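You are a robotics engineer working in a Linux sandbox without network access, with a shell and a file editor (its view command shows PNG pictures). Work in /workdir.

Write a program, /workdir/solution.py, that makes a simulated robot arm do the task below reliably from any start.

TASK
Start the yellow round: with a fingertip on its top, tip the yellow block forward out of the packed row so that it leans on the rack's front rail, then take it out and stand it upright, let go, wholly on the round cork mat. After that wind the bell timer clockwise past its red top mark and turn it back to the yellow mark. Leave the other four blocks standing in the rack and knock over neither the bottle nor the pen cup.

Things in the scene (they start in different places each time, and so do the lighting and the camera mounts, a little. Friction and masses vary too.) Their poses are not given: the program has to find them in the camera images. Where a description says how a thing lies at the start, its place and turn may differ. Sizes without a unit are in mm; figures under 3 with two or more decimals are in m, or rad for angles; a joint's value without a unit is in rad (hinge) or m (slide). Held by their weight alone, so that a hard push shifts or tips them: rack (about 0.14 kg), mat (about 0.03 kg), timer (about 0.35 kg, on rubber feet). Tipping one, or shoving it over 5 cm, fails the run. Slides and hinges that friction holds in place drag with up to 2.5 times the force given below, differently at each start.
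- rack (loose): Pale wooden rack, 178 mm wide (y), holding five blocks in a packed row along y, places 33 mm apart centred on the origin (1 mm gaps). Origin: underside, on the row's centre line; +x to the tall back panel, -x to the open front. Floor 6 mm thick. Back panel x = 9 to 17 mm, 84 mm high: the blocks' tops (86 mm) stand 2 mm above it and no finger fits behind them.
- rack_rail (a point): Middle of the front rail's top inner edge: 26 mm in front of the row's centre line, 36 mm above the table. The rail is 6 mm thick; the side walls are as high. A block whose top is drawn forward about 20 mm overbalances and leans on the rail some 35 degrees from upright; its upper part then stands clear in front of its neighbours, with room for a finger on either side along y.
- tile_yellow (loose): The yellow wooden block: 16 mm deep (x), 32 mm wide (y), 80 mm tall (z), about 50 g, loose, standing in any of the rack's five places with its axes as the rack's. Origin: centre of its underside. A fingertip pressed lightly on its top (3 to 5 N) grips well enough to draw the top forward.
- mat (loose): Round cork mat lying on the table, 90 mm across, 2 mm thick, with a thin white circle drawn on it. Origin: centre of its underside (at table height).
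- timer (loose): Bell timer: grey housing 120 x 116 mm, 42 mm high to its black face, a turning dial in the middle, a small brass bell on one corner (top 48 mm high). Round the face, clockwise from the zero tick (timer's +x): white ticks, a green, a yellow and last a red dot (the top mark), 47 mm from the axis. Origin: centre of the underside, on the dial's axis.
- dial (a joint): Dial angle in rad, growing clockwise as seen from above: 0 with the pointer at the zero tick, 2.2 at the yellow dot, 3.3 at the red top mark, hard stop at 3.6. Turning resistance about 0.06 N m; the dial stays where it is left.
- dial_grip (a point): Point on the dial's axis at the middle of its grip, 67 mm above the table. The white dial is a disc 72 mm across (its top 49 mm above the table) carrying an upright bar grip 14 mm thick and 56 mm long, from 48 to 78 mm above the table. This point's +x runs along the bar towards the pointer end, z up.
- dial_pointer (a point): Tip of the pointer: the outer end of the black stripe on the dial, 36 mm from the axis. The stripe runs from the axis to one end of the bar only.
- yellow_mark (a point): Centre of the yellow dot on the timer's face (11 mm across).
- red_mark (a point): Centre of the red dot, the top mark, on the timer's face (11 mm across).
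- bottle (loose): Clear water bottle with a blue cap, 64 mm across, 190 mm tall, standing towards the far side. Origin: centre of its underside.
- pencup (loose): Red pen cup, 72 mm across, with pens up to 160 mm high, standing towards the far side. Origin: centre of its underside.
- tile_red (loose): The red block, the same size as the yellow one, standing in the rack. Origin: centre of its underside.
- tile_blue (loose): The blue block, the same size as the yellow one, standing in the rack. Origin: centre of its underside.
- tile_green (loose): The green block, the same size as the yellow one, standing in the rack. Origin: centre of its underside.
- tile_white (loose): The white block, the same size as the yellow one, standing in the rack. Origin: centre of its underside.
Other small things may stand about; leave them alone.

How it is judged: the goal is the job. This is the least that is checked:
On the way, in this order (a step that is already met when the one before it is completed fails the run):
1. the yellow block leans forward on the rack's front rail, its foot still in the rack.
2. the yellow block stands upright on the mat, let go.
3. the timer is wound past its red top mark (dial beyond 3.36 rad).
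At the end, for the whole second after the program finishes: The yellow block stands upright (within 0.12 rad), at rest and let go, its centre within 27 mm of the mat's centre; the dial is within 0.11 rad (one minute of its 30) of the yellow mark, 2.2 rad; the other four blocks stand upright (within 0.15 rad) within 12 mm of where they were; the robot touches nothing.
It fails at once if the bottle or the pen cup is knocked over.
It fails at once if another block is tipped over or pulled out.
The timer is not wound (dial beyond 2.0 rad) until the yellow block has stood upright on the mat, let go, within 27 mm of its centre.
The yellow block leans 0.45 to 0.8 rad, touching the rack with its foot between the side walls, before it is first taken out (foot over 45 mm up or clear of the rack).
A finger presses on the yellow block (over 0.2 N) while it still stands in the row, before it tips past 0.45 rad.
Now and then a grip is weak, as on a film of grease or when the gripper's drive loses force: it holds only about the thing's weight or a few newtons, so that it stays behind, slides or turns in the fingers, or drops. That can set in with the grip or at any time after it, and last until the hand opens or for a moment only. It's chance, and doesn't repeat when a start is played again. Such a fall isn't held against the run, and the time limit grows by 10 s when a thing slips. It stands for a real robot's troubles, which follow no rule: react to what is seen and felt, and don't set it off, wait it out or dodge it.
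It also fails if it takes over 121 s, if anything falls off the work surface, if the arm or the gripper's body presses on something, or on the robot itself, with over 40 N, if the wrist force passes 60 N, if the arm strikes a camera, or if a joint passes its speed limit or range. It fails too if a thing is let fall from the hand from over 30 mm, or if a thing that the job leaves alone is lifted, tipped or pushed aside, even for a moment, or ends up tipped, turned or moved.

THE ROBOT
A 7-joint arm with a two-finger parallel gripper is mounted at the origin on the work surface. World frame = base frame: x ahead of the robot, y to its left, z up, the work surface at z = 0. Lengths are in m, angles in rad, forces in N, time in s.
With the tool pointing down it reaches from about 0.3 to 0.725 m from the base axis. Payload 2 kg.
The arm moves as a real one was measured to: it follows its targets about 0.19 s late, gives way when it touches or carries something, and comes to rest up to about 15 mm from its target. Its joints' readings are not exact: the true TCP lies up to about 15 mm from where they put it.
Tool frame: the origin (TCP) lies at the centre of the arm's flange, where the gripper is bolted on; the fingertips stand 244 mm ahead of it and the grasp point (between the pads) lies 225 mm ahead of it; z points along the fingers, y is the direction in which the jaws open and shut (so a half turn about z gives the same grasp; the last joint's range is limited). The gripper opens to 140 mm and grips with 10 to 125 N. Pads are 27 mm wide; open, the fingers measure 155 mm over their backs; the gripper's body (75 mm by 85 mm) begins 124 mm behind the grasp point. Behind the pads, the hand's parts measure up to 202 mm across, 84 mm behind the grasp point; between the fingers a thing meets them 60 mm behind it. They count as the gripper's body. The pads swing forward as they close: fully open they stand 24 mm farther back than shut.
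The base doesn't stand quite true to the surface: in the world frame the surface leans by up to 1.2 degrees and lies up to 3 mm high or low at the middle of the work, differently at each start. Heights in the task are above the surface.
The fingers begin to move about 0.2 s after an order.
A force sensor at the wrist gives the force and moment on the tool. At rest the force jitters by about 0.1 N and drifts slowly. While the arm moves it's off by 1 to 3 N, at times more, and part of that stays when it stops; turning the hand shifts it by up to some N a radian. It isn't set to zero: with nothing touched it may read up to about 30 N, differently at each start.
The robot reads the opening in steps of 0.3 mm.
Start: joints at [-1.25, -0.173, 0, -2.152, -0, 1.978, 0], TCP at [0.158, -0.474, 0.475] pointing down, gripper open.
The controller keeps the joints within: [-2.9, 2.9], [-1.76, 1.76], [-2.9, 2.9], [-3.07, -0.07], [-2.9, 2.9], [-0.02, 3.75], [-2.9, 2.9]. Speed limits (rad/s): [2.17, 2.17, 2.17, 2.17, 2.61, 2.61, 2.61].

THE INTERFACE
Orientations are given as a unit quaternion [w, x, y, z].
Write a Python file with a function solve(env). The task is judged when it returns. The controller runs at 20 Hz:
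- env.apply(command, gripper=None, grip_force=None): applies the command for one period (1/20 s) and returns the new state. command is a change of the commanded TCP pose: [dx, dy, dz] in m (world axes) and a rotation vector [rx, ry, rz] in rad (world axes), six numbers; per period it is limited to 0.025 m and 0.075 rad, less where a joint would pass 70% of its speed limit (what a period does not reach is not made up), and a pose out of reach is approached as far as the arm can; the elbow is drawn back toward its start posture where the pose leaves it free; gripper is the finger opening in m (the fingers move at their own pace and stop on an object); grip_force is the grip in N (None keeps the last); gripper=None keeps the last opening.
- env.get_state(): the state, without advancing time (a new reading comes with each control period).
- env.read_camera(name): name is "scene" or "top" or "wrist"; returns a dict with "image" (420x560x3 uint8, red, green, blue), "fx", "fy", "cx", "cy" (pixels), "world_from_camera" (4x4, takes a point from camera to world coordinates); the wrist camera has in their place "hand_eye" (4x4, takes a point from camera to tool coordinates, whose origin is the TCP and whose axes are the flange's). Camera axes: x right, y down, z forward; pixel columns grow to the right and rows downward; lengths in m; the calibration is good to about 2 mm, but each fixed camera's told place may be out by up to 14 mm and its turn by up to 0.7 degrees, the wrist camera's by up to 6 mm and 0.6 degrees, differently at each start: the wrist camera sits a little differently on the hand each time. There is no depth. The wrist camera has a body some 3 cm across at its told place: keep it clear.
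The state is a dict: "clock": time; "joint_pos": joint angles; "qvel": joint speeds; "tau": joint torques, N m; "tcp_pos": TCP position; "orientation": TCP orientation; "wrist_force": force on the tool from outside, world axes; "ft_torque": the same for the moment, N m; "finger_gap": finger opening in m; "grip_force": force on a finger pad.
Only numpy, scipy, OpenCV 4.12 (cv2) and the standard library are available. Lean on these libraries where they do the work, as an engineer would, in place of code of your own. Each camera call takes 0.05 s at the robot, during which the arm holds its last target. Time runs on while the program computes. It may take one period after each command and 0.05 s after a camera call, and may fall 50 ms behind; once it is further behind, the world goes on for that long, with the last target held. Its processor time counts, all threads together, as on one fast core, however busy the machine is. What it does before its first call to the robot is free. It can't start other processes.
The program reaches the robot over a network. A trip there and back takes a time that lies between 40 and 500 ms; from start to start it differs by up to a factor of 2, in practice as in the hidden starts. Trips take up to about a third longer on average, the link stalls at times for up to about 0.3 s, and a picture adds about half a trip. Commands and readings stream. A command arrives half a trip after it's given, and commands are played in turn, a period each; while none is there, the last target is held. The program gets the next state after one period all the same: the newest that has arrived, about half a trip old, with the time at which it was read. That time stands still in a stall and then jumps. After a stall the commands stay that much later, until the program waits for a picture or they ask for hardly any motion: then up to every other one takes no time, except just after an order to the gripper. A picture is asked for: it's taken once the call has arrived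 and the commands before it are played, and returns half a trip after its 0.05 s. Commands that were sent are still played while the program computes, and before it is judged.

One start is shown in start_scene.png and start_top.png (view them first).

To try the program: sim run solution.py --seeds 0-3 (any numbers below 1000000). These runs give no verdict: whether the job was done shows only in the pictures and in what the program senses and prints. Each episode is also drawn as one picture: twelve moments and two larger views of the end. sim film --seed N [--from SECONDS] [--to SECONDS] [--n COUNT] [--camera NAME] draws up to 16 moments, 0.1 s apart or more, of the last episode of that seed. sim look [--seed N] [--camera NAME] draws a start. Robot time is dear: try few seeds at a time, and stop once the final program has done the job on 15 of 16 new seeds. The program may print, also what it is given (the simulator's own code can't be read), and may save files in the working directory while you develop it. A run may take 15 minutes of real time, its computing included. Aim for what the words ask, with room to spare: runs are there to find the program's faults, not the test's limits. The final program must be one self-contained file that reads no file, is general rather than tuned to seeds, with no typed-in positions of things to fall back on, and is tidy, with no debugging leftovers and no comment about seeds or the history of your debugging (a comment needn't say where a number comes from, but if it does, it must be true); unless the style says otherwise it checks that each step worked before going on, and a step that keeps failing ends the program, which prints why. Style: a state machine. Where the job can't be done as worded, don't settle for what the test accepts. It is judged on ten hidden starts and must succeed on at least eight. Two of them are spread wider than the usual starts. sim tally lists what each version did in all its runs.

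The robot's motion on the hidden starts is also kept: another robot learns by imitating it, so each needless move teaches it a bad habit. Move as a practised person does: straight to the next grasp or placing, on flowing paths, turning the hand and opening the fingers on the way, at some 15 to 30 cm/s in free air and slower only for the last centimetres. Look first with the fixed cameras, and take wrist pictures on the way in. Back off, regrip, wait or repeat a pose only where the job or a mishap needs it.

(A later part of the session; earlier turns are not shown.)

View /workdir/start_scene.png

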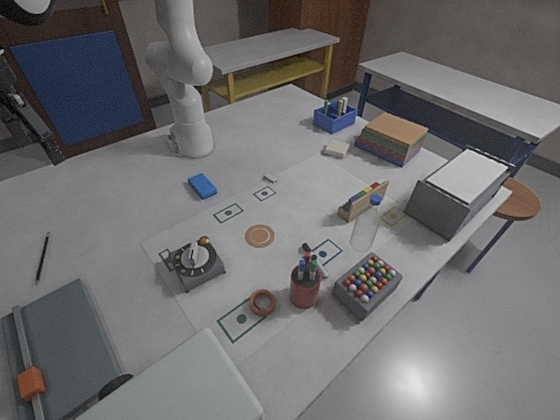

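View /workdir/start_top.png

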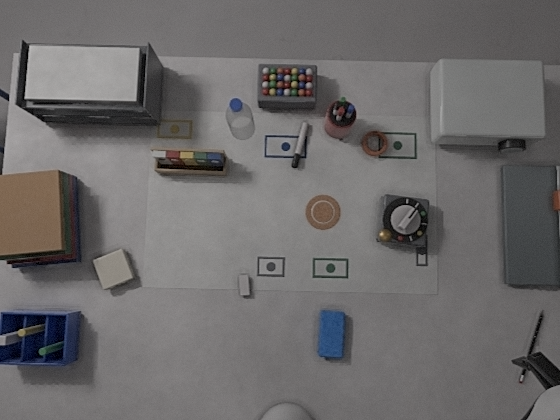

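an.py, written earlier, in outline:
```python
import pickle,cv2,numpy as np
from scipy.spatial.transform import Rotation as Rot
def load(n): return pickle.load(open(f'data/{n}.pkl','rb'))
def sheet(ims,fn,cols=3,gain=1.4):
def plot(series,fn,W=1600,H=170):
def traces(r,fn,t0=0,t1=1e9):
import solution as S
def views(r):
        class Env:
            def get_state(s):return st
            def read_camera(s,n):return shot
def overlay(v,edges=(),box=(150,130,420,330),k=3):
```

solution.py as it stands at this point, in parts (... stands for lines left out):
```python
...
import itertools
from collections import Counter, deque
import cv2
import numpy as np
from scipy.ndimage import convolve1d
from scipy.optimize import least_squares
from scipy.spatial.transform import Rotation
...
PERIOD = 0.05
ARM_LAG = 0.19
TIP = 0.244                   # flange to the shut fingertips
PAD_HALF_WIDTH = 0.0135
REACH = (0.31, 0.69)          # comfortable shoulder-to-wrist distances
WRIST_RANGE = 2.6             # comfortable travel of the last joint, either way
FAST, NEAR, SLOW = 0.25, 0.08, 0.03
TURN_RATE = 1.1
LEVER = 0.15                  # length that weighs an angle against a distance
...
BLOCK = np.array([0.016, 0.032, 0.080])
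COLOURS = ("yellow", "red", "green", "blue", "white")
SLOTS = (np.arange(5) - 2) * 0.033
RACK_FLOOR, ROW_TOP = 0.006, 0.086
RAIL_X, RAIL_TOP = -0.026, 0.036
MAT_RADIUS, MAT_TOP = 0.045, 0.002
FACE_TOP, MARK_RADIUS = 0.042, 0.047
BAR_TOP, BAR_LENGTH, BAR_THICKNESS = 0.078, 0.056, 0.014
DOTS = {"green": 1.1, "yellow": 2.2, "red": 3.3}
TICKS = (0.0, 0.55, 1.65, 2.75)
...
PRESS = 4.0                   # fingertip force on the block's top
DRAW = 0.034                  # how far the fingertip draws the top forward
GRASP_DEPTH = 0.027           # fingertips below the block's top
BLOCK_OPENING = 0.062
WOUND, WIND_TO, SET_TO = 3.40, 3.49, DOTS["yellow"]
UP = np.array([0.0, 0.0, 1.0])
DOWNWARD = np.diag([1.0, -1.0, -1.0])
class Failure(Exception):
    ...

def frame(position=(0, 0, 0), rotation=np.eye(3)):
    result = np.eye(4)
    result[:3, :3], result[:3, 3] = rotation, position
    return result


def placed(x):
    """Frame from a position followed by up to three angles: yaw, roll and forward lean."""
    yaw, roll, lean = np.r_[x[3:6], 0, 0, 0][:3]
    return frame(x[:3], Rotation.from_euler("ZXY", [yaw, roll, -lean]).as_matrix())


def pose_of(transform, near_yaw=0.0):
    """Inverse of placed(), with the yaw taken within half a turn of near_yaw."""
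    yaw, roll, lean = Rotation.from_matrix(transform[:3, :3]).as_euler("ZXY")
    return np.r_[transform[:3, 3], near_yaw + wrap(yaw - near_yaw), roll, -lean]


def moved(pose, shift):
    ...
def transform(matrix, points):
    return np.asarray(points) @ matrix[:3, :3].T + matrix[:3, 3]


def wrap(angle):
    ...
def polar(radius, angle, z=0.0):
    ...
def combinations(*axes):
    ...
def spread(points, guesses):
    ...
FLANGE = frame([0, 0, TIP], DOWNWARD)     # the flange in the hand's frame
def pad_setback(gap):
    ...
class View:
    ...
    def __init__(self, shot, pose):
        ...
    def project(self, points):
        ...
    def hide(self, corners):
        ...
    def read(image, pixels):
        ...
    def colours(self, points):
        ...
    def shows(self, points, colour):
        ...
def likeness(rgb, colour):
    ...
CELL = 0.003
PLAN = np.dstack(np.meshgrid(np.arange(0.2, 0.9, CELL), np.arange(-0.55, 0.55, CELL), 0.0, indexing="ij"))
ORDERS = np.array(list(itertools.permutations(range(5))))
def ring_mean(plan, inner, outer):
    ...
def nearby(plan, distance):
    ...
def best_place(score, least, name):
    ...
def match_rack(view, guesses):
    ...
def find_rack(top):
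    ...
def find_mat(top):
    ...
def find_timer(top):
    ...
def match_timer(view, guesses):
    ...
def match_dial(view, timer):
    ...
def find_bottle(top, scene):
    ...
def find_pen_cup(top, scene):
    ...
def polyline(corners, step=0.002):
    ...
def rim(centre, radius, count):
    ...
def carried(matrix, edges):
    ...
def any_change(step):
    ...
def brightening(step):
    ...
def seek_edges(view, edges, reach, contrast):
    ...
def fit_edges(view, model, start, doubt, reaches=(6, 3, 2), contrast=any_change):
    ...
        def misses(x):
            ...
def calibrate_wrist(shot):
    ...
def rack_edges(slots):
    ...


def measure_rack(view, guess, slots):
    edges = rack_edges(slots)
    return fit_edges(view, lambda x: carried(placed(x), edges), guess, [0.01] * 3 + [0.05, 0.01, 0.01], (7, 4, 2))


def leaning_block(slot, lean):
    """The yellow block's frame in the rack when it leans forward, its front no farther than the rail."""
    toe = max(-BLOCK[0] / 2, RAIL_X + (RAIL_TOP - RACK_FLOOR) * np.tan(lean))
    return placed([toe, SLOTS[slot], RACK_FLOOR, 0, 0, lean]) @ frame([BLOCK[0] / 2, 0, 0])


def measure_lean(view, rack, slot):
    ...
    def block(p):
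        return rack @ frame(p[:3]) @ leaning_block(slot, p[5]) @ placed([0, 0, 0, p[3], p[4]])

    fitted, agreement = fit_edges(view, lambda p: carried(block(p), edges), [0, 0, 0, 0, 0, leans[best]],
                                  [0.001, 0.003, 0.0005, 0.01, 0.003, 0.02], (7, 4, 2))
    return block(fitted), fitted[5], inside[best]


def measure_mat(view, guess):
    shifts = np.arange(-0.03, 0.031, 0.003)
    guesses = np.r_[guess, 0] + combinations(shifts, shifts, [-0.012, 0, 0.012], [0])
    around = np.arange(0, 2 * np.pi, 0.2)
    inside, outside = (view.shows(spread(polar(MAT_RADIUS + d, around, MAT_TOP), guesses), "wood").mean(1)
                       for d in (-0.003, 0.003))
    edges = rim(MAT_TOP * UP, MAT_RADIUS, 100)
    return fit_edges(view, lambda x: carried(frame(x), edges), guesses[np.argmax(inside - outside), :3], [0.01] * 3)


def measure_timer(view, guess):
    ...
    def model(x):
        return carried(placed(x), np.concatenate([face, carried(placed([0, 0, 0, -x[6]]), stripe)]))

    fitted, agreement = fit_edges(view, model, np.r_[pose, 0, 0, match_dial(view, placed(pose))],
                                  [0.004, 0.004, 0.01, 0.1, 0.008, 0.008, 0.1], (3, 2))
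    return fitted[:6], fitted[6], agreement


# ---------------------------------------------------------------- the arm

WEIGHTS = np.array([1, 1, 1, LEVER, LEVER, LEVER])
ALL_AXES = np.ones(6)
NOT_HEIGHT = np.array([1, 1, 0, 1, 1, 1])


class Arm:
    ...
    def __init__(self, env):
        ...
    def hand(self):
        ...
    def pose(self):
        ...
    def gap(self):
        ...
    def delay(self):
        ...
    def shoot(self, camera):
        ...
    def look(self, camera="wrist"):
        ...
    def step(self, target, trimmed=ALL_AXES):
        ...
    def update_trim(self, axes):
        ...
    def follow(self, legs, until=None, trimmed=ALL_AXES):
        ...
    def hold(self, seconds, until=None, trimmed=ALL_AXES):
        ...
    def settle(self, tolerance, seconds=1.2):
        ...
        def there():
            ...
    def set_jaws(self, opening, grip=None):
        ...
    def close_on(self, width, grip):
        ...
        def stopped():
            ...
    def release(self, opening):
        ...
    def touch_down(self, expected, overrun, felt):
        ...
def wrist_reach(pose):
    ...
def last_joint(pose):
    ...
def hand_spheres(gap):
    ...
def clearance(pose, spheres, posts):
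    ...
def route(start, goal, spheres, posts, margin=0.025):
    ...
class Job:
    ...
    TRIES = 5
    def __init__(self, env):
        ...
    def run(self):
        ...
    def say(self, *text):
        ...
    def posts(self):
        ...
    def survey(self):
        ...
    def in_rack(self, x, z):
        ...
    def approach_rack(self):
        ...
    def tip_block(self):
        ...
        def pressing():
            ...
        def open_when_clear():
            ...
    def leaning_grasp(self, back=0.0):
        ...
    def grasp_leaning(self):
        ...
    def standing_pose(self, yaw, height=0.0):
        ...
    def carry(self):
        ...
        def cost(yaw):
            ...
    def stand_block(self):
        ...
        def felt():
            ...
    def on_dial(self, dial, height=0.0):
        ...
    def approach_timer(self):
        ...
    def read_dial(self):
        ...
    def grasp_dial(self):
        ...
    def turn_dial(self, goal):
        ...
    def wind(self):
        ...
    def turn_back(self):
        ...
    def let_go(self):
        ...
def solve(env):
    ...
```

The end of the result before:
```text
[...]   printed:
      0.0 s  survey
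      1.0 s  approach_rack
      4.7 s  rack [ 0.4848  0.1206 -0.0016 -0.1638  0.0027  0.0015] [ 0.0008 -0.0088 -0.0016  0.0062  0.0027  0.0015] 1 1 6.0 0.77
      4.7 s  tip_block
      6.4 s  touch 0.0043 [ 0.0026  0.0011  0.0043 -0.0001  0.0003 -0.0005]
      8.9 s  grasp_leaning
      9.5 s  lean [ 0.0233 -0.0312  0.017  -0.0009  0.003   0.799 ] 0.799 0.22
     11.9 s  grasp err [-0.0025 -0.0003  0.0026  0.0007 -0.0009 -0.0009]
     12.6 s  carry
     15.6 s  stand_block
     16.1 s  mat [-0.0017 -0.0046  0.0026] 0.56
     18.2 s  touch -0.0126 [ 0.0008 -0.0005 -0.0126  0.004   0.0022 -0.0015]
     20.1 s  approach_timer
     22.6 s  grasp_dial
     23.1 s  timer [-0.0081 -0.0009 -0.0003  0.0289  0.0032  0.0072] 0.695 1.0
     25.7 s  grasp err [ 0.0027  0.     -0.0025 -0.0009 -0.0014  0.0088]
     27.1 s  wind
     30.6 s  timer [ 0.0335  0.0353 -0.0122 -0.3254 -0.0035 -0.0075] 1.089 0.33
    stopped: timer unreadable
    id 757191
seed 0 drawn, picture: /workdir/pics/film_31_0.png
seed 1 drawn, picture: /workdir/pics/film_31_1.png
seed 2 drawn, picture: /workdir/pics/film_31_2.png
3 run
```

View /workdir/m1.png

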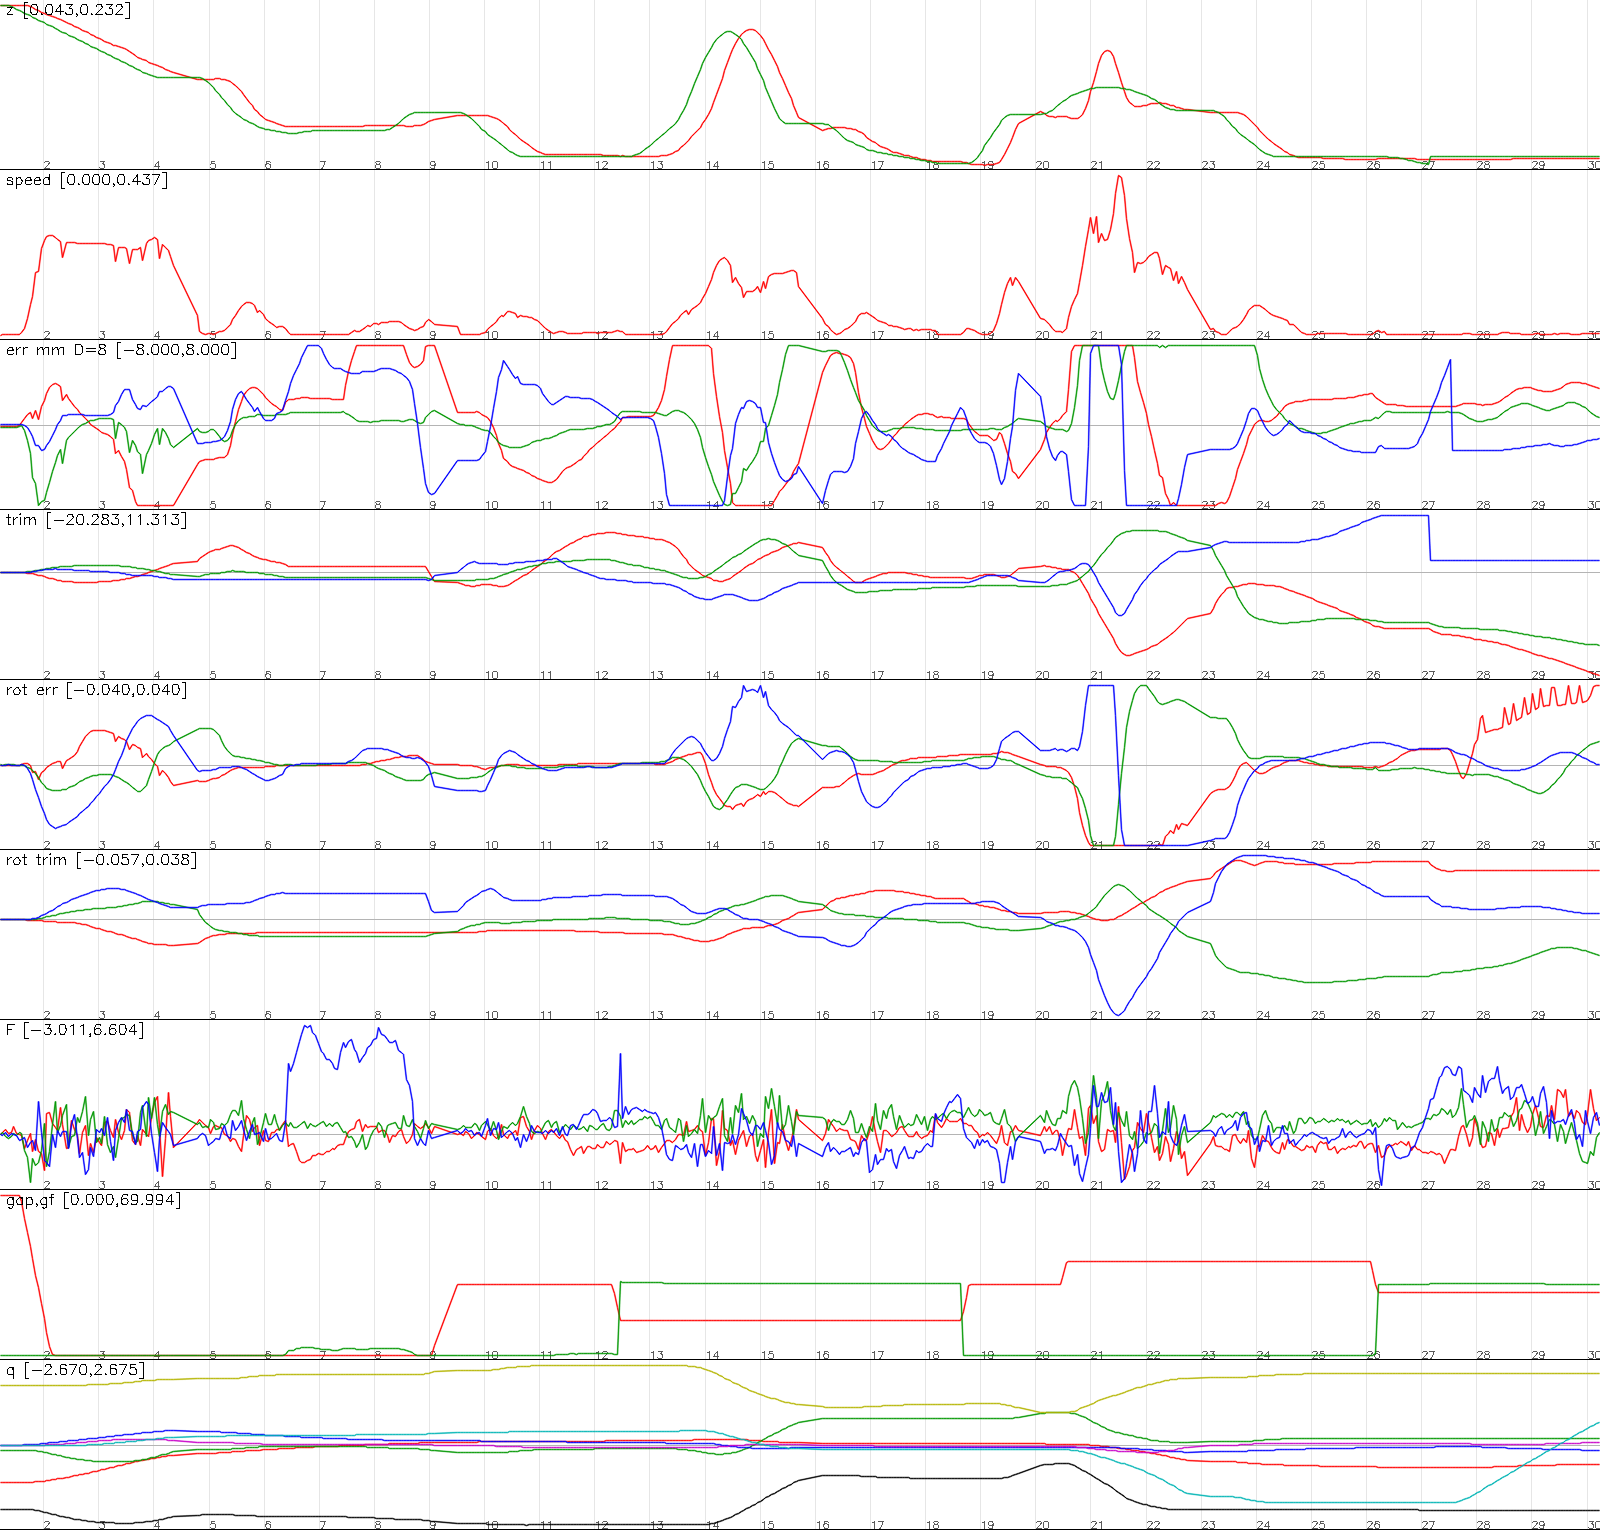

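```bash
cd /workdir; python3 - <<'E'
from an import *
ims=[]
for s in range(3):
    V=views(load(f'b_{s}'))
    for k in(3,4,5,6): ims.append(V[k].shot['image'][160:310,190:390,::-1])
    for k in(3,4,5,6):
        c=cv2.GaussianBlur(V[k].rgb,(0,0),.8);R,G,B=np.moveaxis(c,-1,0);h=(G-B)/np.maximum(R-B,.02)*((R-B)/(R+.05)>.15)
        ims.append(cv2.applyColorMap(np.uint8(np.clip((h-.3)/.6,0,1)*255),cv2.COLORMAP_JET)[160:310,190:390])
sheet([cv2.resize(i,None,fx=2,fy=2,interpolation=cv2.INTER_CUBIC) for i in ims],'m0.png',4,1.2)
traces(load('b_1'),'m1.png',22,41)
E
```

View /workdir/m0.png

View /workdir/m1.png

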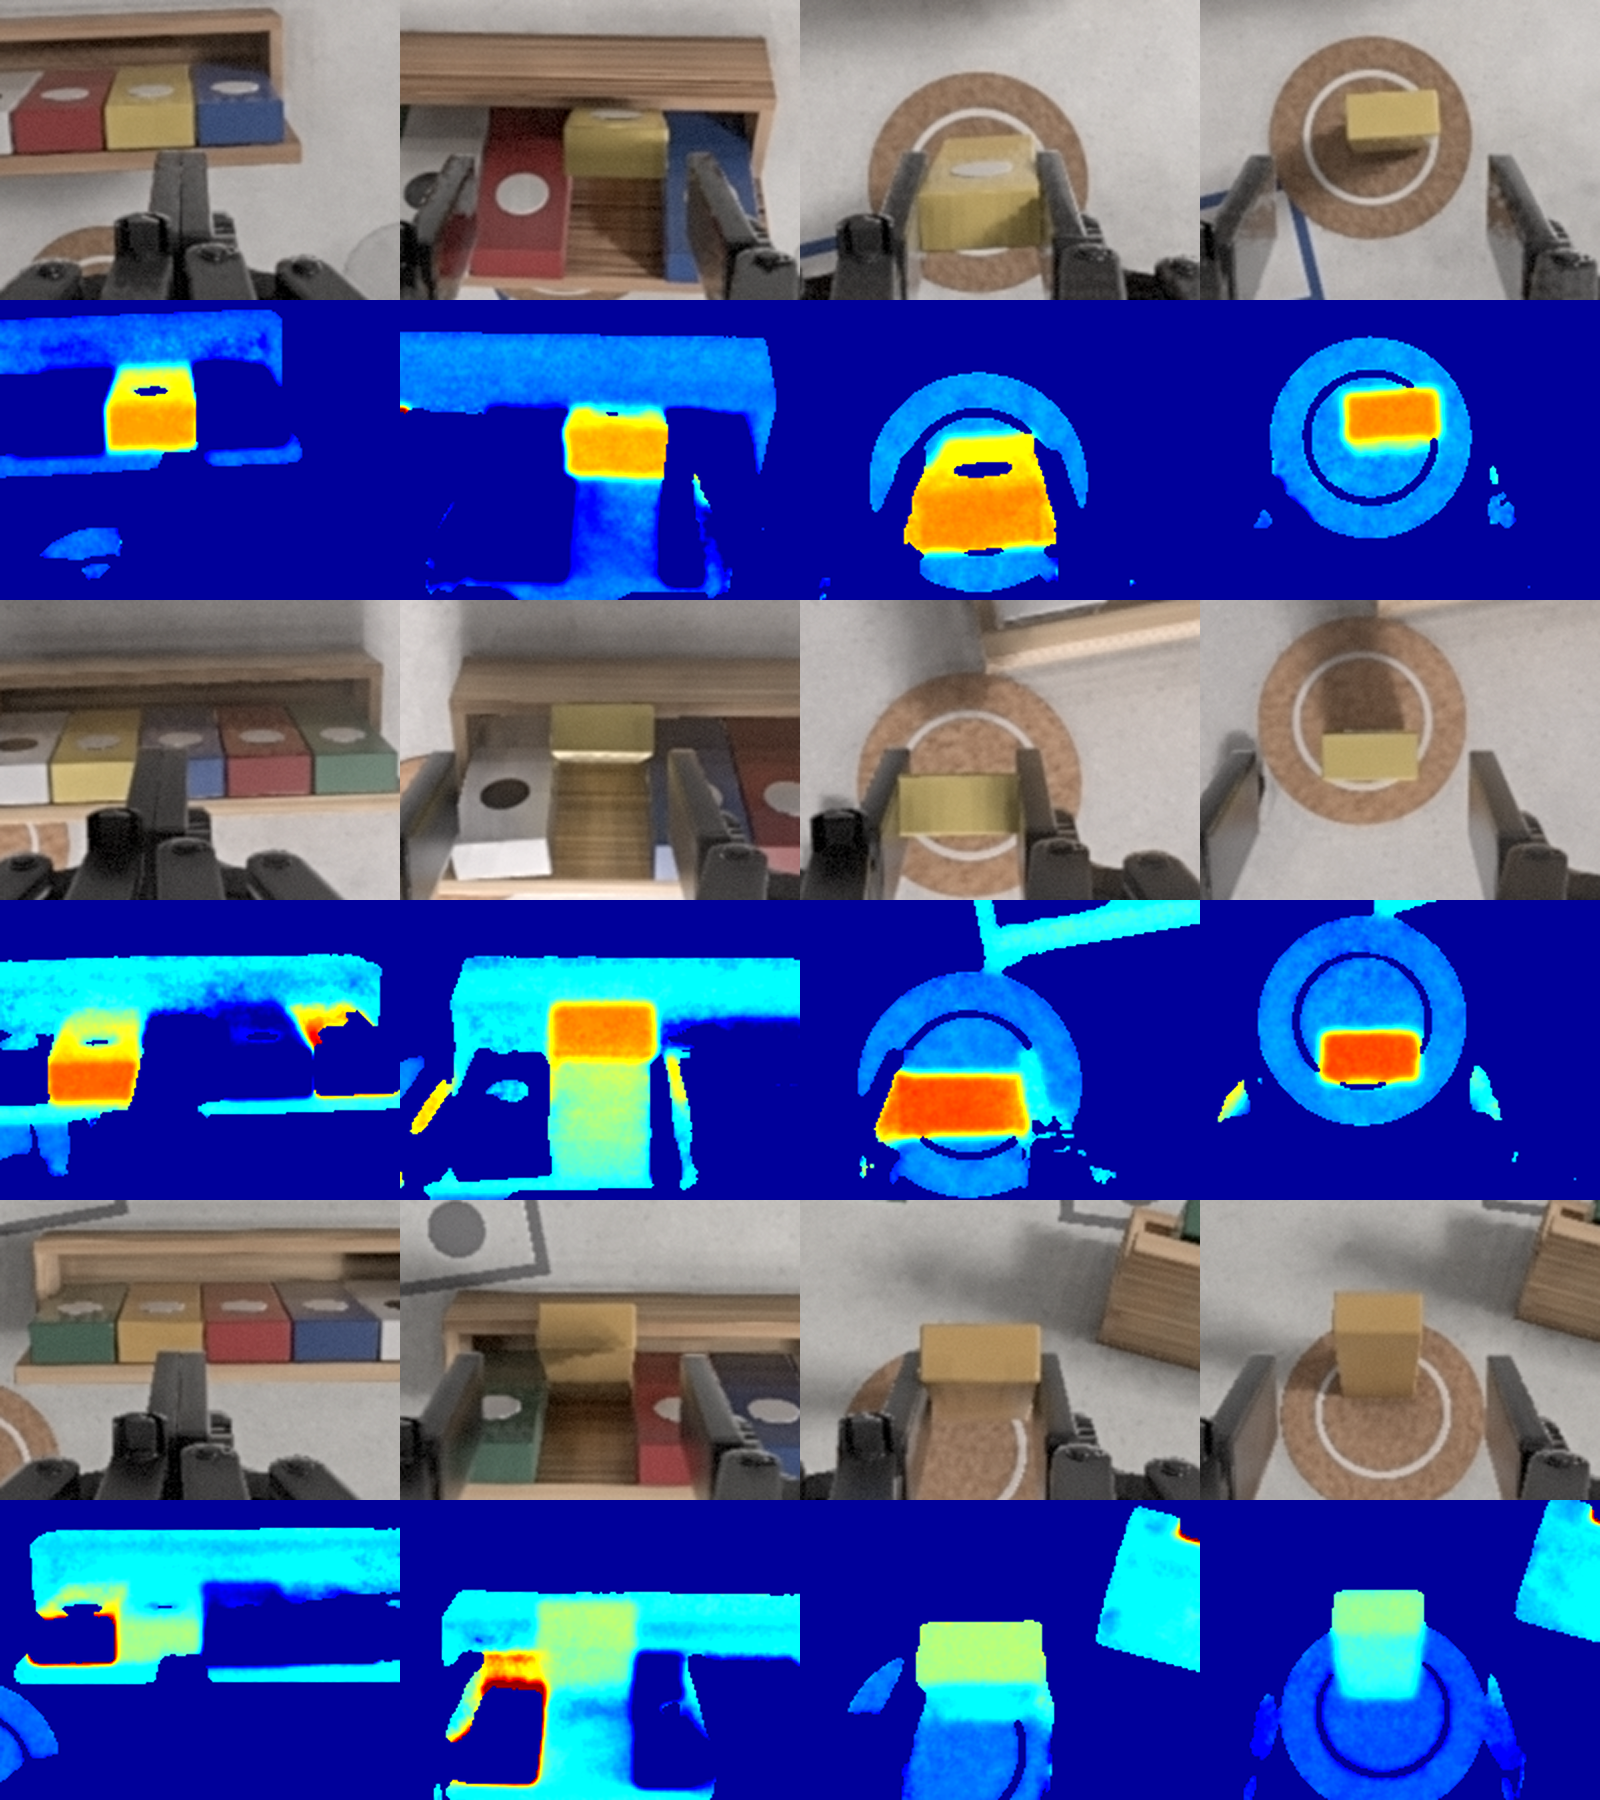

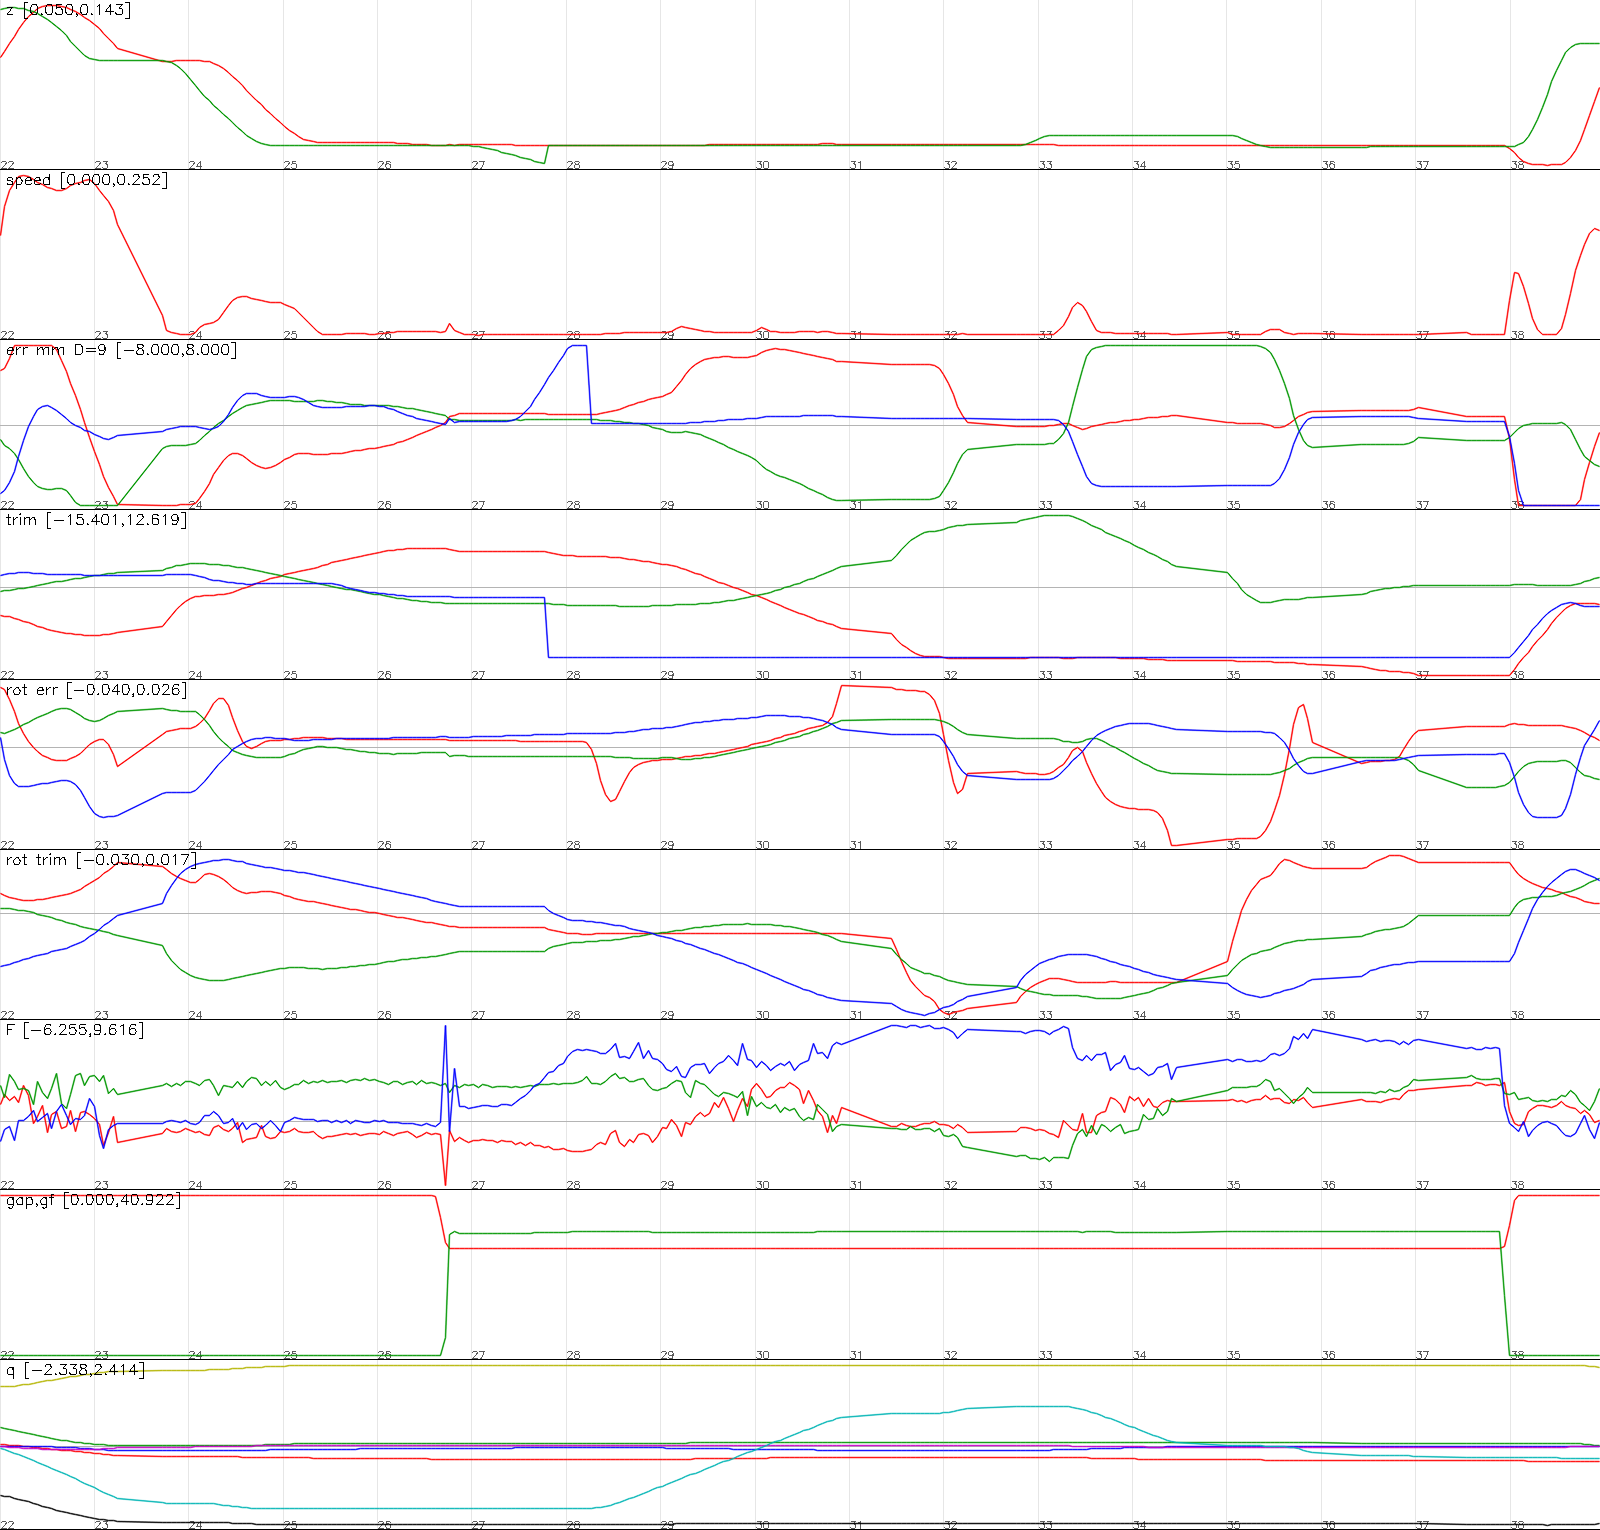

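```bash
cd /workdir; python3 - <<'E'
s=open('solution.py').read()
def rep(a,b):
    global s
    assert s.count(a)==1,a
    s=s.replace(a,b)
def between(a,b,new):
    global s
    i=s.index(a);j=s.index(b,i);s=s[:i]+new+s[j:]
between("def placed(x):","def pose_of",'''def placed(pose):
    """Frame from a position followed by up to three angles: yaw, roll and forward lean.  Takes batches."""
    pose = np.asarray(pose, float)
    angles = np.zeros(pose.shape[:-1] + (3,))
    angles[..., :min(pose.shape[-1] - 3, 3)] = pose[..., 3:6]
    result = np.zeros(pose.shape[:-1] + (4, 4))
    result[..., :3, :3] = Rotation.from_euler("ZXY", angles * [1, 1, -1]).as_matrix()
    result[..., :3, 3], result[..., 3, 3] = pose[..., :3], 1
    return result


''')
rep("    return np.asarray(points) @ matrix[:3, :3].T + matrix[:3, 3]\n",
'''    points = np.asarray(points)
    shift = matrix[..., :3, 3]
    return points @ np.swapaxes(matrix[..., :3, :3], -1, -2) + (shift if points.ndim == 1 else shift[..., None, :])
''')
between("def leaning_block","def measure_mat","")
rep("# ---------------------------------------------------------------- the arm",'''# ---------------------------------------------------------------- the yellow block, by its silhouette

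CORNERS = combinations([-0.5, 0.5], [-0.5, 0.5], [0, 1]) * BLOCK
FACES = np.array([[0, 1, 3, 2], [4, 6, 7, 5], [0, 4, 5, 1], [2, 3, 7, 6], [0, 2, 6, 4], [1, 5, 7, 3]])
EDGES = np.array([(a, b) for a, b in itertools.combinations(range(8), 2) if b - a in (1, 2, 4) and a & b == a])
BORDERS = np.array([[((a, b) in sides) - ((b, a) in sides) for a, b in EDGES]
                    for sides in (list(zip(face, np.roll(face, -1))) for face in FACES)])


def warmth_and_hue(rgb):
    r, g, b = np.moveaxis(rgb, -1, 0)
    return (r - b) / (r + 0.05), (g - b) / np.maximum(r - b, 0.02)


class Yellow:
    """The yellow block's colour under this light, learnt while it stands in the rack."""

    def __init__(self, view, rack, slot):
        top = combinations([-0.005, -0.002, 0.001], SLOTS[slot] + np.linspace(-0.011, 0.011, 7), [ROW_TOP])
        rail = combinations([-0.029], np.linspace(-0.08, 0.08, 30), [RAIL_TOP])
        (self.warmth, self.hue), (_, self.wood_hue) = (
            np.median(warmth_and_hue(view.colours(transform(rack, points))), axis=1) for points in (top, rail))

    def evidence(self, view, among_wood):
        """Per pixel, from -1 (not the block) to 1 (the block).  Faces seen edge-on mirror what is behind them."""
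        warmth, hue = warmth_and_hue(cv2.GaussianBlur(view.rgb, (0, 0), 0.7))
        border = (self.hue + self.wood_hue) / 2 if among_wood else CORK_HUE + 0.35 * (self.hue - CORK_HUE)
        tests = [(hue - border) / (0.6 * (self.hue - border)), (1.15 - hue) / 0.15, 5 * warmth / self.warmth - 2.2]
        return np.float32(np.clip(np.min(tests, 0), -1, 1) * view.clear)


def cover(view, evidence, blocks, corners=CORNERS):
    """Evidence summed inside each block's silhouette, by Green's theorem, and the silhouette's area."""
    pixels = view.project(transform(blocks, corners))
    start, end = pixels[:, EDGES[:, 0]], pixels[:, EDGES[:, 1]]
    along = start[:, :, None] + (np.arange(8)[:, None] + 0.5) / 8 * (end - start)[:, :, None]
    along = np.clip(along, 0, np.array(evidence.shape[::-1]) - 1).reshape(len(blocks), -1, 2)
    running = view.read(np.cumsum(evidence, 1) - evidence / 2, along).reshape(len(blocks), 12, 8).mean(2)
    rise = (end - start)[..., 1]
    sums, areas = (running * rise) @ BORDERS.T, ((start + end)[..., 0] / 2 * rise) @ BORDERS.T
    return (np.sign(areas) * sums).sum(1) / 2, np.abs(areas).sum(1) / 2


def locate_block(view, evidence, place, guesses, doubt, oddness=0.0, corners=CORNERS):
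    """Best guess for place(guess) -> block frame, refined on its edges, and how yellow it is (-1 to 1)."""
    sums, areas = cover(view, evidence, place(guesses), corners)
    rough = guesses[np.argmax(sums - oddness * areas.min())]
    points = transform(place(rough), corners)
    normals = np.cross(points[FACES[:, 1]] - points[FACES[:, 0]], points[FACES[:, 2]] - points[FACES[:, 1]])
    facing = (normals * (view.pose[:3, 3] - points[FACES[:, 0]])).sum(1) > 0
    edges = np.concatenate([polyline(corners[edge]) for edge in EDGES[np.abs(BORDERS[facing]).any(0)]])
    best, _ = fit_edges(view, lambda x: carried(place(x), edges), rough, doubt, (3, 2))
    sums, areas = cover(view, evidence, place(best[None]), corners)
    return best, sums[0] / areas[0]


def in_slot(rack, slot, x):
    """Block frames in a slot from (dx, dy, dz, yaw, roll, lean); the front reaches no farther than the rail."""
    toe = np.array(x, float)
    lean = np.minimum(toe[..., 5], 0.65)
    toe[..., 0] += np.maximum(-BLOCK[0] / 2, RAIL_X + (RAIL_TOP - RACK_FLOOR) * np.tan(lean))
    return rack @ frame([0, SLOTS[slot], RACK_FLOOR]) @ placed(toe) @ frame([BLOCK[0] / 2, 0, 0])


def measure_in_slot(view, yellow, rack, slot):
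    """The block's frame in its slot, its lean, and how yellow it looks there."""
    guesses = combinations(np.arange(-0.008, 0.009, 0.002), np.arange(-0.009, 0.01, 0.0015), [0], [0], [0],
                           np.arange(0.02, 0.8, 0.04))
    oddness = 0.04 * (guesses[:, 0] / 0.006) ** 2 + 0.1 * np.minimum(np.abs(guesses[:, 5] - LEAN) / 0.1, 1)
    over_rail = CORNERS.copy()
    over_rail[[0, 2], 2] = 0.034
    best, quality = locate_block(view, yellow.evidence(view, True), lambda x: in_slot(rack, slot, x), guesses,
                                 [0.002, 0.002, 0.0005, 0.01, 0.003, 0.01], oddness, over_rail)
    return in_slot(rack, slot, best), best[5], quality


def measure_in_hand(view, yellow, hand, held):
    """The block's frame in the hand, where it may have slid or turned between the pads."""
    pinch = frame([0, 0, GRASP_DEPTH / 2])
    nominal = np.linalg.inv(pinch) @ held
    evidence = yellow.evidence(view, False)

    def place(x):
        return hand @ pinch @ placed(x) @ nominal

    def oddness(x):
        return 0.1 * np.sqrt((x[:, 0] / 0.01) ** 2 + (x[:, 2] / 0.01) ** 2 + (x[:, 5] / 0.15) ** 2) ** 0.7

    guesses = combinations(np.arange(-0.012, 0.013, 0.003), [0], np.arange(-0.024, 0.009, 0.008), [0], [0],
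                           np.arange(-1.0, 1.01, 0.05))
    sums, areas = cover(view, evidence, place(guesses))
    guesses = guesses[np.argmax(sums - oddness(guesses) * areas.min())] + combinations(
        np.arange(-0.004, 0.0041, 0.001), [0], np.arange(-0.008, 0.009, 0.002), [0], [0], np.arange(-0.1, 0.11, 0.02))
    best, quality = locate_block(view, evidence, place, guesses, [0.002, 0.0005, 0.002, 0.005, 0.003, 0.02],
                                 oddness(guesses))
    return np.linalg.inv(hand) @ place(best), quality


# ---------------------------------------------------------------- the arm''')
rep("# Job\n","CORK_HUE = 0.44\nLEAN = 0.58                   # of a block that rests on the rail\n\n# Job\n")
open('solution.py','w').write(s)
E
cat > t5.py <<'E'
from an import *
import time
ims=[]
def box(T): return np.concatenate([S.carried(T,S.polyline(S.CORNERS[e],.003)) for e in S.EDGES])
for n,rack,slot,dz in(('b_0',[0.5716,0.1199,0.0022,-0.2094,-0.0034,0.0072],3,.0045),('b_1',[0.5304,0.1298,0.0016,0.1766,0.0011,-0.0164],1,.0006),('b_2',[0.4848,0.1206,-0.0016,-0.1638,0.0027,0.0015],1,.0043),('a_2',[0.4848,0.1206,-0.0016,-0.1638,0.0027,0.0015],1,.0043)):
    r=load(n);V=views(r);R=S.placed(rack);Y=S.Yellow(V[3],R,slot);print(vars(Y));R[2,3]+=dz
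    t=time.process_time();B,lean,q=S.measure_in_slot(V[4],Y,R,slot);print(S.pose_of(np.linalg.inv(R)@B),q,time.process_time()-t)
    ims.append(overlay(V[4],[box(B)],(220,180,350,300),4))
    st=[l[2] for l in r['log'] if l[2]['grip_force']>20][1]
    H=S.frame(st['tcp_pos'],Rot.from_quat(st['orientation'],scalar_first=True).as_matrix())@np.linalg.inv(S.FLANGE)
    held=np.linalg.inv(H)@B;print(S.pose_of(held));p=S.pose_of(held);p[[1,3,4]]=0;held=S.placed(p)
    t=time.process_time();h2,q=S.measure_in_hand(V[5],Y,V[5].hand,held);print(S.pose_of(h2),q,time.process_time()-t)
    ims.append(overlay(V[5],[box(V[5].hand@h2)],(220,180,350,300),4))
    e=Y.evidence(V[5],False);ims.append(cv2.resize(np.uint8((e[180:300,220:350,None]+1)*100).repeat(3,2),None,fx=4,fy=4))
sheet(ims,'m0.png',3,1.25)
# dot position
r=load('p1_2');r['pics'].insert(0,r['pics'][0]);v=views(r)[6]
x,_=S.measure_rack(v,np.array([.480,.1225,.002,-.166,0,0]),range(5));print(x)
z=np.arange(.04,.086,.001);print(np.c_[z-.006,v.colours(S.transform(S.placed(x),S.combinations([-.008],[-.033],z)))[:,2]].T.round(3))
E
python3 t5.py
```

View /workdir/m0.png

```text
{'warmth': np.float32(0.40786898), 'hue': np.float32(0.74614424), 'wood_hue': np.float32(0.4279803)}
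[-0.0039  0.0422  0.0139  0.0026  0.0175  0.6629] 0.7971621050519345 0.04139016299999998
[ 0.0103  0.0077 -0.0457  0.0347  0.0019  0.1387]
[ 0.0086  0.0015 -0.0598  0.0161  0.      0.0804] 0.6353932661739996 0.05252243000000001
{'warmth': np.float32(0.36673504), 'hue': np.float32(0.77766675), 'wood_hue': np.float32(0.49361032)}
[-0.0039 -0.0259  0.0104  0.0043 -0.0001  0.5793] 0.9659833153972286 0.04724404000000004
[ 0.0176  0.0022 -0.0441  0.0076  0.0035  0.2757]
[ 0.0221  0.0008 -0.0502  0.0386 -0.0001  0.3223] 0.8674937572321456 0.04400648400000007
{'warmth': np.float32(0.43896475), 'hue': np.float32(0.6058838), 'wood_hue': np.float32(0.48401046)}
[-0.004  -0.031   0.0107  0.0001  0.0103  0.631 ] 0.8939889786675338 0.03846371900000012
[ 0.0117 -0.0013 -0.0422 -0.001   0.0063  0.4813]
[ 0.0183  0.     -0.0493 -0.001   0.0001  0.4787] 0.6316284942868003 0.04126797999999976
{'warmth': np.float32(0.4414263), 'hue': np.float32(0.60708666), 'wood_hue': np.float32(0.48352712)}
[-0.0071 -0.0312  0.0106  0.0031 -0.0005  0.5874] 0.9156938635816394 0.048482737000000053
[ 0.0193 -0.0024 -0.0561 -0.0565 -0.022   0.4553]
[ 0.0232 -0.0006 -0.061  -0.0001  0.0001  0.4779] 0.644923695728121 0.052783895000000136
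[ 0.4818  0.1273  0.003  -0.1586  0.0116  0.0017]
[[0.034 0.035 0.036 0.037 0.038 0.039 0.04  0.041 0.042 0.043 0.044 0.045 0.046 0.047 0.048 0.049 0.05  0.051 0.052 0.053 0.054 0.055 0.056 0.057 0.058 0.059 0.06  0.061 0.062 0.063 0.064 0.065
  0.066 0.067 0.068 0.069 0.07  0.071 0.072 0.073 0.074 0.075 0.076 0.077 0.078 0.079]
 [0.204 0.198 0.225 0.237 0.251 0.27  0.276 0.286 0.304 0.326 0.351 0.393 0.506 0.582 0.64  0.68  0.681 0.686 0.694 0.695 0.7   0.704 0.708 0.701 0.704 0.709 0.709 0.699 0.722 0.747 0.709 0.55
  0.464 0.414 0.405 0.418 0.42  0.421 0.412 0.403 0.401 0.399 0.407 0.402 0.399 0.436]]
```

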